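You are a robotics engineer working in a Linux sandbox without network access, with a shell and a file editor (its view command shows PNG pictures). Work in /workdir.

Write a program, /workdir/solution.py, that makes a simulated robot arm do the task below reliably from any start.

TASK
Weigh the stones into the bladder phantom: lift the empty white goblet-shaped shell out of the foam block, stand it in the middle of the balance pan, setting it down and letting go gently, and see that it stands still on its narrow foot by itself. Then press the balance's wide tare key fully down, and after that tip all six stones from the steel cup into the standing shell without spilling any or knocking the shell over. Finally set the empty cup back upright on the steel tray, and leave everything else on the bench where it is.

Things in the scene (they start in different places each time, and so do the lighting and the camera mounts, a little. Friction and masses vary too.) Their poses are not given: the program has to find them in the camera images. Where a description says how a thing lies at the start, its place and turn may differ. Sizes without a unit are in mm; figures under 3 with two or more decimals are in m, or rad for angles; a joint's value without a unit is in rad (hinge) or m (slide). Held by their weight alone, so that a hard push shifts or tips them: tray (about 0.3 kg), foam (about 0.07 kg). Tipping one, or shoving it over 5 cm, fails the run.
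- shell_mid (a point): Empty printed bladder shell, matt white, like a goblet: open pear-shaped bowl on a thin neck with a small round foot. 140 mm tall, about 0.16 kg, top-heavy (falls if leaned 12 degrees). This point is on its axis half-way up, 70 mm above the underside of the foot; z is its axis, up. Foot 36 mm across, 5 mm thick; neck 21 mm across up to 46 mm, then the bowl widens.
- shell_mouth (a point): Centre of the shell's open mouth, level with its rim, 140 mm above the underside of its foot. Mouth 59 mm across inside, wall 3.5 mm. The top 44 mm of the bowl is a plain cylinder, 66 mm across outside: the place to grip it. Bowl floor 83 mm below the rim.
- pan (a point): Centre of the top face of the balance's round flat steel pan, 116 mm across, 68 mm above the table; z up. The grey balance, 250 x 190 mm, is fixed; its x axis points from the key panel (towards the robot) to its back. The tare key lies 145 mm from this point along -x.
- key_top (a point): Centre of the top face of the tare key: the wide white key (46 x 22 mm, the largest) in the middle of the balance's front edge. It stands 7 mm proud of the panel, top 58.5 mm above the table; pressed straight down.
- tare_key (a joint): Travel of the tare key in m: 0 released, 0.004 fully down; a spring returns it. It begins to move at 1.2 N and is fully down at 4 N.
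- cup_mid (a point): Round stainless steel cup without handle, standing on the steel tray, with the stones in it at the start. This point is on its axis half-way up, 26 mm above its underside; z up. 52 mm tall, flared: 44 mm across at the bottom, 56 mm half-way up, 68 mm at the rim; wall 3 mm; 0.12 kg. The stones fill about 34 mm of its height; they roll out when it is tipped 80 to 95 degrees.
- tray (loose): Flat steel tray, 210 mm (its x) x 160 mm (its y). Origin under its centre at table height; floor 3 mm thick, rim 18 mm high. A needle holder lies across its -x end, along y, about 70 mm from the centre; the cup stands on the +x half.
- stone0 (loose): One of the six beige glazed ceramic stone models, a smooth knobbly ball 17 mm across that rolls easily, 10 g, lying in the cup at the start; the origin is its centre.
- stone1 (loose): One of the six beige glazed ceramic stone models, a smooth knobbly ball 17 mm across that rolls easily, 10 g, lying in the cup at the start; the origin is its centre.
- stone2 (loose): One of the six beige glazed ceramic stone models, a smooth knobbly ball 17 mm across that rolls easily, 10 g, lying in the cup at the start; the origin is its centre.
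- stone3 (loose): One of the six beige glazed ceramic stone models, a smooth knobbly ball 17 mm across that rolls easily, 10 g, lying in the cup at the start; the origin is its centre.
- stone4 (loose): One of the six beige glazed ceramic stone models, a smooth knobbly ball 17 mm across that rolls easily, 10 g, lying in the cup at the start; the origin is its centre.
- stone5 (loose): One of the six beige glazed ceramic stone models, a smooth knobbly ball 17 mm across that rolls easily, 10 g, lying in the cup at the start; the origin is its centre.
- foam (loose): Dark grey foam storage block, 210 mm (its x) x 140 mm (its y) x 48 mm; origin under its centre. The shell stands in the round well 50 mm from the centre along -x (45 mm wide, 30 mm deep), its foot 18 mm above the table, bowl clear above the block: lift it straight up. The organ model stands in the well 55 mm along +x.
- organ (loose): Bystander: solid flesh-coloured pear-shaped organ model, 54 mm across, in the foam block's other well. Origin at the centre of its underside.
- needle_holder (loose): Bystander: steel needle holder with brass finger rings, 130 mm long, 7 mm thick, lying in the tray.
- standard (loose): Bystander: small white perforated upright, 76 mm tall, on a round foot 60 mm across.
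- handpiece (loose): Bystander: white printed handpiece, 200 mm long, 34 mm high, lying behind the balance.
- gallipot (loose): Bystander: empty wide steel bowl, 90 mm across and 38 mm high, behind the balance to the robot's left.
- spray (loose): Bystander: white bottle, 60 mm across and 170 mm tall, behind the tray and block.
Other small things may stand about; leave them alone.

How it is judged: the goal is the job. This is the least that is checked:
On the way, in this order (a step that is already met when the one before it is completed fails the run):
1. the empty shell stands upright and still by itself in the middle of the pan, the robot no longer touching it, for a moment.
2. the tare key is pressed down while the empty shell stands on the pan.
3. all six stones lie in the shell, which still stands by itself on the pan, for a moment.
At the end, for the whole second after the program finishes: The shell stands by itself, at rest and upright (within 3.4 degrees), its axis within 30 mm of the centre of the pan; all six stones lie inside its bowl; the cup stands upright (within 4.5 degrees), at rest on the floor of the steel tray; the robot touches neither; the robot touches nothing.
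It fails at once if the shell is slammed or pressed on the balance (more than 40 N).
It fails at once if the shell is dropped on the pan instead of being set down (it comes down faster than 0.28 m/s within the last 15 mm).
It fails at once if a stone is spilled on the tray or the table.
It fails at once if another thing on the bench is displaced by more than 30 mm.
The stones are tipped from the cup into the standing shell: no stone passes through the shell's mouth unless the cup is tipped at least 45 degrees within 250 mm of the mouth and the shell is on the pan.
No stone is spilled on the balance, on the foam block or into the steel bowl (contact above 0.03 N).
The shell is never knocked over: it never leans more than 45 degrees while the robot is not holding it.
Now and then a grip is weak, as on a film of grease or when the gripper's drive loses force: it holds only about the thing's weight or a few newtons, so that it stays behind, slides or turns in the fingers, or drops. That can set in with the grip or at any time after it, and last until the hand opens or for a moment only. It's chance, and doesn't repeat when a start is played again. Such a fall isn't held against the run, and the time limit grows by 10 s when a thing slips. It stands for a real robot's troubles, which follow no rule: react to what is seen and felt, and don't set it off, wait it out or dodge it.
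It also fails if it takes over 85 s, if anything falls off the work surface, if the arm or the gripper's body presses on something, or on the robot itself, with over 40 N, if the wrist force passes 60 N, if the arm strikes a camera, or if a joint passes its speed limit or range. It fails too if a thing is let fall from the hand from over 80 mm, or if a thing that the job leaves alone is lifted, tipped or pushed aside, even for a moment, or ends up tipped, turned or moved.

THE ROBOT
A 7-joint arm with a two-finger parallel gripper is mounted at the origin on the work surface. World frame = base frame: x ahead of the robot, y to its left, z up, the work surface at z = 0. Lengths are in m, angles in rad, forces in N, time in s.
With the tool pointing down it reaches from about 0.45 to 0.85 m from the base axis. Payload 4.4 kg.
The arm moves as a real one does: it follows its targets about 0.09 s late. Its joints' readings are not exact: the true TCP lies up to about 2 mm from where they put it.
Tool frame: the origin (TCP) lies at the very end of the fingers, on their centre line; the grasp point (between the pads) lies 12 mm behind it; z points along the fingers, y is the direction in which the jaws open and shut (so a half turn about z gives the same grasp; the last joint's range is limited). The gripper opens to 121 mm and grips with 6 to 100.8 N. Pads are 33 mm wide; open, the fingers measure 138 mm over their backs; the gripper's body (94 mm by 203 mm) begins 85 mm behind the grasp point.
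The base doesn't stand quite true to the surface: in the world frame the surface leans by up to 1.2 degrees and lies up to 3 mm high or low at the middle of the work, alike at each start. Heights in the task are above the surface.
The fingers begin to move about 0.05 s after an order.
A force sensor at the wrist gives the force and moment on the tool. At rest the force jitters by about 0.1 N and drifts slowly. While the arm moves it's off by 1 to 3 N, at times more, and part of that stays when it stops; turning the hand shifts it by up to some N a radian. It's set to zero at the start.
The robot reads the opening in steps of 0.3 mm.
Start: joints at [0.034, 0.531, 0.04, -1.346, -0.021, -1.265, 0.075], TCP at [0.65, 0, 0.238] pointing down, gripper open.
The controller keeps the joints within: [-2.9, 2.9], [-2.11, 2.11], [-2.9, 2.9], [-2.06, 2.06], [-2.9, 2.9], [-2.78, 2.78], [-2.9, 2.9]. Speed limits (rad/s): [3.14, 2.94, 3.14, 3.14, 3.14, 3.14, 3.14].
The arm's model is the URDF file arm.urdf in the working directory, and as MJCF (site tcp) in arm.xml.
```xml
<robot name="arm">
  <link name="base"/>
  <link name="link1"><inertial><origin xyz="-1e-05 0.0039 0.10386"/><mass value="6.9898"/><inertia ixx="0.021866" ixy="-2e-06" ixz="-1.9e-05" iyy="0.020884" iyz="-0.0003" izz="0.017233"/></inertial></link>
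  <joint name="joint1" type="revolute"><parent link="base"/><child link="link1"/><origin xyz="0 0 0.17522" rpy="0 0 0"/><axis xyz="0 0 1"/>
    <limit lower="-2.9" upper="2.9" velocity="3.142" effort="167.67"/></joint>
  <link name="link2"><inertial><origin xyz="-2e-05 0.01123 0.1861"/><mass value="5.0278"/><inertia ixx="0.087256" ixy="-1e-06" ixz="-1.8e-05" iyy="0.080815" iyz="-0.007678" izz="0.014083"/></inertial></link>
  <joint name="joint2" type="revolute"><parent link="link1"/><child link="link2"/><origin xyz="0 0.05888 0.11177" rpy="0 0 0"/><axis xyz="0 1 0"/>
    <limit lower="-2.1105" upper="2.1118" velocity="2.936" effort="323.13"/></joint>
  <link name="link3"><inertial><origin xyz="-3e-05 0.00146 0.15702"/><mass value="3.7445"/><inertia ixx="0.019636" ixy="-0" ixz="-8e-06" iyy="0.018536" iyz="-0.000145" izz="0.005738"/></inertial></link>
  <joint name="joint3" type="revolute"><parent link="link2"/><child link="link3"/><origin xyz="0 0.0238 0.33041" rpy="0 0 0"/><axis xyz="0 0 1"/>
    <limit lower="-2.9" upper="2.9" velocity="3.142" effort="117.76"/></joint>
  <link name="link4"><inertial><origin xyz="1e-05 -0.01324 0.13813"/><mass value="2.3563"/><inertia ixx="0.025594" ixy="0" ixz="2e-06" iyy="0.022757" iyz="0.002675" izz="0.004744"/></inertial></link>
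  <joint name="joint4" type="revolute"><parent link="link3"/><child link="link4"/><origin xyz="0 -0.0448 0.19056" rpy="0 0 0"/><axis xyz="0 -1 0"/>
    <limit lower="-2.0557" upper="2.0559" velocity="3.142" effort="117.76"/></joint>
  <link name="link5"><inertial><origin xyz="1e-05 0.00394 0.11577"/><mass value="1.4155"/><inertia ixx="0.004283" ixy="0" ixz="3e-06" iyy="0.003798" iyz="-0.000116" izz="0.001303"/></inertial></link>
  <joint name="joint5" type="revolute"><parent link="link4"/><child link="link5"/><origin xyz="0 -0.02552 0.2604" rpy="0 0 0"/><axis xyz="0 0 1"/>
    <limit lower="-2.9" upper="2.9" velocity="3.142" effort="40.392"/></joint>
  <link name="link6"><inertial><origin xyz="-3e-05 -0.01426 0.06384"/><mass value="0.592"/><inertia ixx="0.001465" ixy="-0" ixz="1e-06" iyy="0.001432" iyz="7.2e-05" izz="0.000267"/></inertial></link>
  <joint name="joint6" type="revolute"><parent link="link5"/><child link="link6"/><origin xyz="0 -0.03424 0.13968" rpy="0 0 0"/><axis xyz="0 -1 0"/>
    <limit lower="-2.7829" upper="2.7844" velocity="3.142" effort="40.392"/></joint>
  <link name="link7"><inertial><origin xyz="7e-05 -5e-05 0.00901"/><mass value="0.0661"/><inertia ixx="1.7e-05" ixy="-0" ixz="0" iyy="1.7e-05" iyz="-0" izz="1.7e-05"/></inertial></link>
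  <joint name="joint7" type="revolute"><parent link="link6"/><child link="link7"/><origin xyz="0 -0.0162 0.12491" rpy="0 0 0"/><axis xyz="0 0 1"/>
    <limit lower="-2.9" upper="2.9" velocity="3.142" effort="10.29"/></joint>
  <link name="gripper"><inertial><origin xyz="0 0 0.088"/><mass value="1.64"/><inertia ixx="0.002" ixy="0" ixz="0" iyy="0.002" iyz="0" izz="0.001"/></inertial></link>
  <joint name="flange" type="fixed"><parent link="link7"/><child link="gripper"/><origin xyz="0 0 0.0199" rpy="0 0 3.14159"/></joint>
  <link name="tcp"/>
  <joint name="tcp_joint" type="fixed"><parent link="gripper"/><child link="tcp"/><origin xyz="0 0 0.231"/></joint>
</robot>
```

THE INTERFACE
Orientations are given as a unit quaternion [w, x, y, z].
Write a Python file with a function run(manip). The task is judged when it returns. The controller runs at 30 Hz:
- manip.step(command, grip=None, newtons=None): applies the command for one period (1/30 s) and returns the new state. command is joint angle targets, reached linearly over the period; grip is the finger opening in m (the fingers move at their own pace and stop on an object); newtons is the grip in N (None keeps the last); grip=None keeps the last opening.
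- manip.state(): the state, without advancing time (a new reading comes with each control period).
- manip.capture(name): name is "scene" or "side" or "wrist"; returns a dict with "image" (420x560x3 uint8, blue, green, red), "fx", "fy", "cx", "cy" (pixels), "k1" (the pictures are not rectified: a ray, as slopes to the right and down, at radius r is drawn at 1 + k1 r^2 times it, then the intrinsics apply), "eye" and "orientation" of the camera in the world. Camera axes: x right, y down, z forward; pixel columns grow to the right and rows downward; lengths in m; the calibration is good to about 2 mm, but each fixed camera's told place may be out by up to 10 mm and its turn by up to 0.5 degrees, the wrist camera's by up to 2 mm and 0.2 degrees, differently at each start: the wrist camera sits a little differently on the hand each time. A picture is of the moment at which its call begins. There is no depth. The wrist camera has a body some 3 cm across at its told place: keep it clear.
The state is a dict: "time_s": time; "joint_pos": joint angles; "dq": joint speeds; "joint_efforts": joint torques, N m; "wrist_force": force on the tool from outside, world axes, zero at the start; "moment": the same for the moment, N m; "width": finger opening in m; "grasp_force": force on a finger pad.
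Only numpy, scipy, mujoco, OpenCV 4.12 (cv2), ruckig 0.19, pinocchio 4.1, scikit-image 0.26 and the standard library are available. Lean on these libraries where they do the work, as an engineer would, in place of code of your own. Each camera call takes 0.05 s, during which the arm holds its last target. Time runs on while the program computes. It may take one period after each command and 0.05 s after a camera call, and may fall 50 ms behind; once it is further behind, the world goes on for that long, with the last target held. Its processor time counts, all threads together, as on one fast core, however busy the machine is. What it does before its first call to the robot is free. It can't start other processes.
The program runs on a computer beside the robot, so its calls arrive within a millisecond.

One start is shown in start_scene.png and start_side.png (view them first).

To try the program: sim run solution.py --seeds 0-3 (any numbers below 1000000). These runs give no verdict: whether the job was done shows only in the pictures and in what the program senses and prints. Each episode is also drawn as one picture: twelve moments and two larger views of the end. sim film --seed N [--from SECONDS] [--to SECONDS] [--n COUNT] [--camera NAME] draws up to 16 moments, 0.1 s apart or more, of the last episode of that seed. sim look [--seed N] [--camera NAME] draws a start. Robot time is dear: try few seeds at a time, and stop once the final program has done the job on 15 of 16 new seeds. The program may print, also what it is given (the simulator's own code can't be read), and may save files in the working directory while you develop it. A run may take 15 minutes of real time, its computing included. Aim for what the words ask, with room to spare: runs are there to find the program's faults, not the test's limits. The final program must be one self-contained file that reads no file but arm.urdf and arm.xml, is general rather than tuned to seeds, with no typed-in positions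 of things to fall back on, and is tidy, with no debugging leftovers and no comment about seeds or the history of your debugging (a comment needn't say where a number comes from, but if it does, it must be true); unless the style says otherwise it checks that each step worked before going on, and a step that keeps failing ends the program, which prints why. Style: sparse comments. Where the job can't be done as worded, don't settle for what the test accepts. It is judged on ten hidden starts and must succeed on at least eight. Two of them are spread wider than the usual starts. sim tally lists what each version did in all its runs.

View /workdir/start_scene.png

View /workdir/start_side.png

```bash
cd /workdir; ls -la; cat arm.xml; sim --help; nproc; python -V
```

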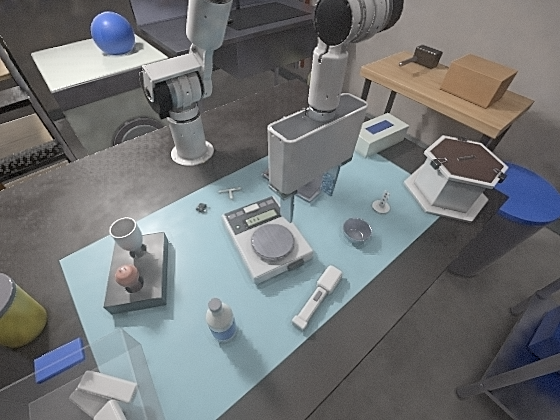

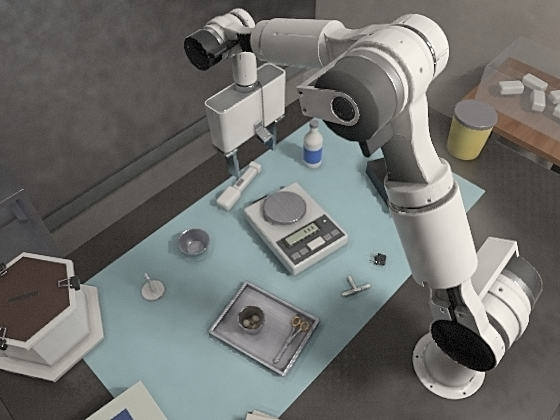

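```text
total 744
drwxr-xr-x  3 agent agent   4096 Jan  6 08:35 .
drwxr-xr-x 23 root  root    4096 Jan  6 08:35 ..
-rw-r--r--  1 agent agent   3484 Jan  1  1970 arm.urdf
-rw-r--r--  1 agent agent   2417 Jan  1  1970 arm.xml
drwxr-xr-x  2 agent agent   4096 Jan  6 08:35 pics
-rw-r--r--  1 agent agent 383796 Jan  1  1970 start_scene.png
-rw-r--r--  1 agent agent 355320 Jan  1  1970 start_side.png
<mujoco model="arm">
  <compiler angle="radian" eulerseq="XYZ"/>
  <worldbody>
    <body name="link1" pos="0 0 0.17522" euler="0 0 0">
      <joint name="joint1" axis="0 0 1" range="-2.9 2.9" armature="4.79"/>
      <inertial pos="-1e-05 0.0039 0.10386" mass="6.9898" fullinertia="0.021866 0.020884 0.017233 -2e-06 -1.9e-05 -0.0003"/>
      <body name="link2" pos="0 0.05888 0.11177" euler="0 0 0">
        <joint name="joint2" axis="0 1 0" range="-2.1105 2.1118" armature="12.2"/>
        <inertial pos="-2e-05 0.01123 0.1861" mass="5.0278" fullinertia="0.087256 0.080815 0.014083 -1e-06 -1.8e-05 -0.007678"/>
        <body name="link3" pos="0 0.0238 0.33041" euler="0 0 0">
          <joint name="joint3" axis="0 0 1" range="-2.9 2.9" armature="2.65"/>
          <inertial pos="-3e-05 0.00146 0.15702" mass="3.7445" fullinertia="0.019636 0.018536 0.005738 -0 -8e-06 -0.000145"/>
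          <body name="link4" pos="0 -0.0448 0.19056" euler="0 0 0">
            <joint name="joint4" axis="0 -1 0" range="-2.0557 2.0559" armature="1.63"/>
            <inertial pos="1e-05 -0.01324 0.13813" mass="2.3563" fullinertia="0.025594 0.022757 0.004744 0 2e-06 0.002675"/>
            <body name="link5" pos="0 -0.02552 0.2604" euler="0 0 0">
              <joint name="joint5" axis="0 0 1" range="-2.9 2.9" armature="0.284"/>
              <inertial pos="1e-05 0.00394 0.11577" mass="1.4155" fullinertia="0.004283 0.003798 0.001303 0 3e-06 -0.000116"/>
              <body name="link6" pos="0 -0.03424 0.13968" euler="0 0 0">
                <joint name="joint6" axis="0 -1 0" range="-2.7829 2.7844" armature="0.27"/>
                <inertial pos="-3e-05 -0.01426 0.06384" mass="0.592" fullinertia="0.001465 0.001432 0.000267 -0 1e-06 7.2e-05"/>
                <body name="link7" pos="0 -0.0162 0.12491" euler="0 0 0">
                  <joint name="joint7" axis="0 0 1" range="-2.9 2.9" armature="0.0303"/>
                  <inertial pos="7e-05 -5e-05 0.00901" mass="0.0661" fullinertia="1.7e-05 1.7e-05 1.7e-05 -0 0 -0"/>
                  <body name="gripper" pos="0 0 0.0199" euler="0 0 3.14159">
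                    <inertial pos="0 0 0.088" mass="1.64" diaginertia="0.002 0.002 0.001"/>
                    <site name="tcp" pos="0 0 0.231"/>
                  </body>
                </body>
              </body>
            </body>
          </body>
        </body>
      </body>
    </body>
  </worldbody>
</mujoco>usage: sim [-h] {run,look,film,tally} ...

positional arguments:
  {run,look,film,tally}

options:
  -h, --help            show this help message and exit
4
Python 3.13.15
```

```bash
cd /workdir; sim run --help; sim look --help; sim film --help; for s in 0 1 2 3 4 5; do sim look --seed $s; done; ls pics
```

```text
usage: sim run [-h] [--seeds SEEDS] [--film] program

positional arguments:
  program

options:
  -h, --help     show this help message and exit
  --seeds SEEDS
  --film
usage: sim look [-h] [--seed SEED] [--camera CAMERA]

options:
  -h, --help       show this help message and exit
  --seed SEED
  --camera CAMERA
usage: sim film [-h] [--seed SEED] [--from START] [--to STOP] [--n N]
                [--camera CAMERA]

options:
  -h, --help       show this help message and exit
  --seed SEED
  --from START
  --to STOP
  --n N
  --camera CAMERA
picture: /workdir/pics/look_1.png
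picture: /workdir/pics/look_2.png
picture: /workdir/pics/look_3.png
picture: /workdir/pics/look_4.png
picture: /workdir/pics/look_5.png
picture: /workdir/pics/look_6.png
look_1.png
look_2.png
look_3.png
look_4.png
look_5.png
look_6.png
```

```bash
cd /workdir; python -c "
import cv2,numpy as np
I=[cv2.imread(f'pics/look_{i}.png') for i in range(1,7)]
print(I[0].shape)
cv2.imwrite('m.png',np.vstack([np.hstack(I[:2]),np.hstack(I[2:4]),np.hstack(I[4:])]))"
```

View /workdir/m.png

```text
(420, 560, 3)
```

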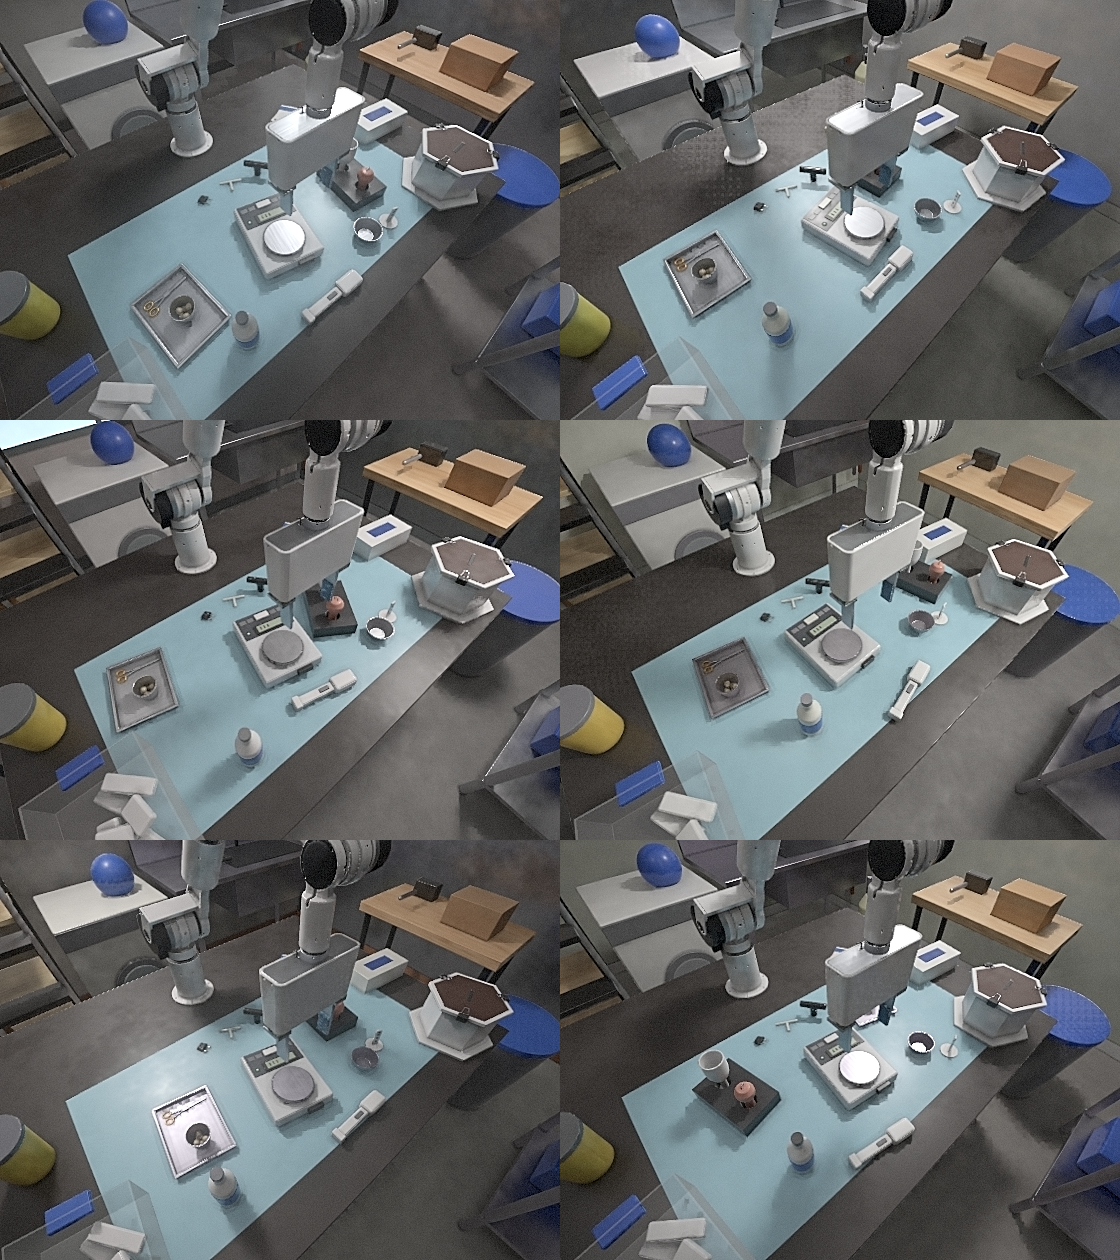

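```bash
cd /workdir; mkdir -p dev data; cat > dev/p0.py <<'E'
import numpy as np, mujoco, cv2
from scipy.spatial.transform import Rotation as Ro
def run(manip):
    np.set_printoptions(precision=4,suppress=True)
    m=mujoco.MjModel.from_xml_path('arm.xml');d=mujoco.MjData(m)
    s=manip.state();print(s)
    d.qpos[:]=s['joint_pos'];mujoco.mj_kinematics(m,d)
    p=d.site_xpos[0];R=d.site_xmat[0].reshape(3,3);print(p,R)
    for n in ['scene','side','wrist']:
        c=manip.capture(n);cv2.imwrite(f'data/{n}.png',c.pop('image'));print(n,c)
        Rc=Ro.from_quat(c['orientation'],scalar_first=True).as_matrix()
        print(Rc)
    print(R.T@(c['eye']-p),R.T@Rc)
E
sim run dev/p0.py --seeds 0
```

View /workdir/data/wrist.png

```text
seed 0: ran (1.45 s)
  peaks (forces smoothed over 0.04 s; joint_speed as a share of its limit): {'wrist_N': 0.01, 'joint_speed': 0.0}
  printed:
    {'time_s': 0.0, 'joint_pos': array([ 0.0343,  0.5312,  0.0404, -1.3465, -0.0213, -1.265 ,  0.0754]), 'dq': array([-0.0034, -0.0016, -0.0029, -0.0002,  0.0015,  0.0055,  0.0006]), 'joint_efforts': array([ -0.4038, -49.6361,  -2.2355,  16.768 ,  -1.0688,  -0.0034,
             0.0403]), 'wrist_force': array([0., 0., 0.]), 'moment': array([-0.0023, -0.0015, -0.0035]), 'grasp_force': 0.0, 'width': 0.12109500000000001}
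    [0.6497 0.0001 0.2382] [[ 1.      0.0001 -0.0007]
     [ 0.0001 -1.      0.0001]
     [-0.0007 -0.0001 -1.    ]]
    scene {'fx': 282.15760338630093, 'fy': 282.15760338630093, 'cx': 275.875883739761, 'cy': 210.72561329057712, 'k1': -0.03915767140989775, 'eye': array([ 0.9333, -0.3456,  0.7578]), 'orientation': array([-0.2979,  0.8581,  0.396 , -0.1342])}
    [[ 0.6504  0.5997 -0.4663]
     [ 0.7596 -0.5088  0.4051]
     [ 0.0057 -0.6176 -0.7864]]
    side {'fx': 479.33680010968095, 'fy': 479.33680010968095, 'cx': 281.8821028909768, 'cy': 209.84153838171326, 'k1': -0.08785231875718617, 'eye': array([0.0031, 0.5662, 1.0666]), 'orientation': array([ 0.1243, -0.3546,  0.8699, -0.3195])}
    [[-0.7175 -0.5375  0.4429]
     [-0.6964  0.5443 -0.4677]
     [ 0.0103 -0.6441 -0.7649]]
    wrist {'fx': 289.821705798179, 'fy': 289.821705798179, 'cx': 279.0385717856366, 'cy': 210.69597642253913, 'k1': 0.006521584133025437, 'eye': array([ 0.7311, -0.0209,  0.4491]), 'orientation': array([ 0.0868,  0.7019, -0.7015, -0.0878])}
    [[ 0.0005 -0.9695 -0.2451]
     [-1.     -0.0008  0.0014]
     [-0.0015  0.2451 -0.9695]]
    [ 0.0813  0.021  -0.211 ] [[ 0.0003 -0.9697 -0.2444]
     [ 1.      0.0007 -0.0013]
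     [ 0.0014 -0.2444  0.9697]]
1 run
```

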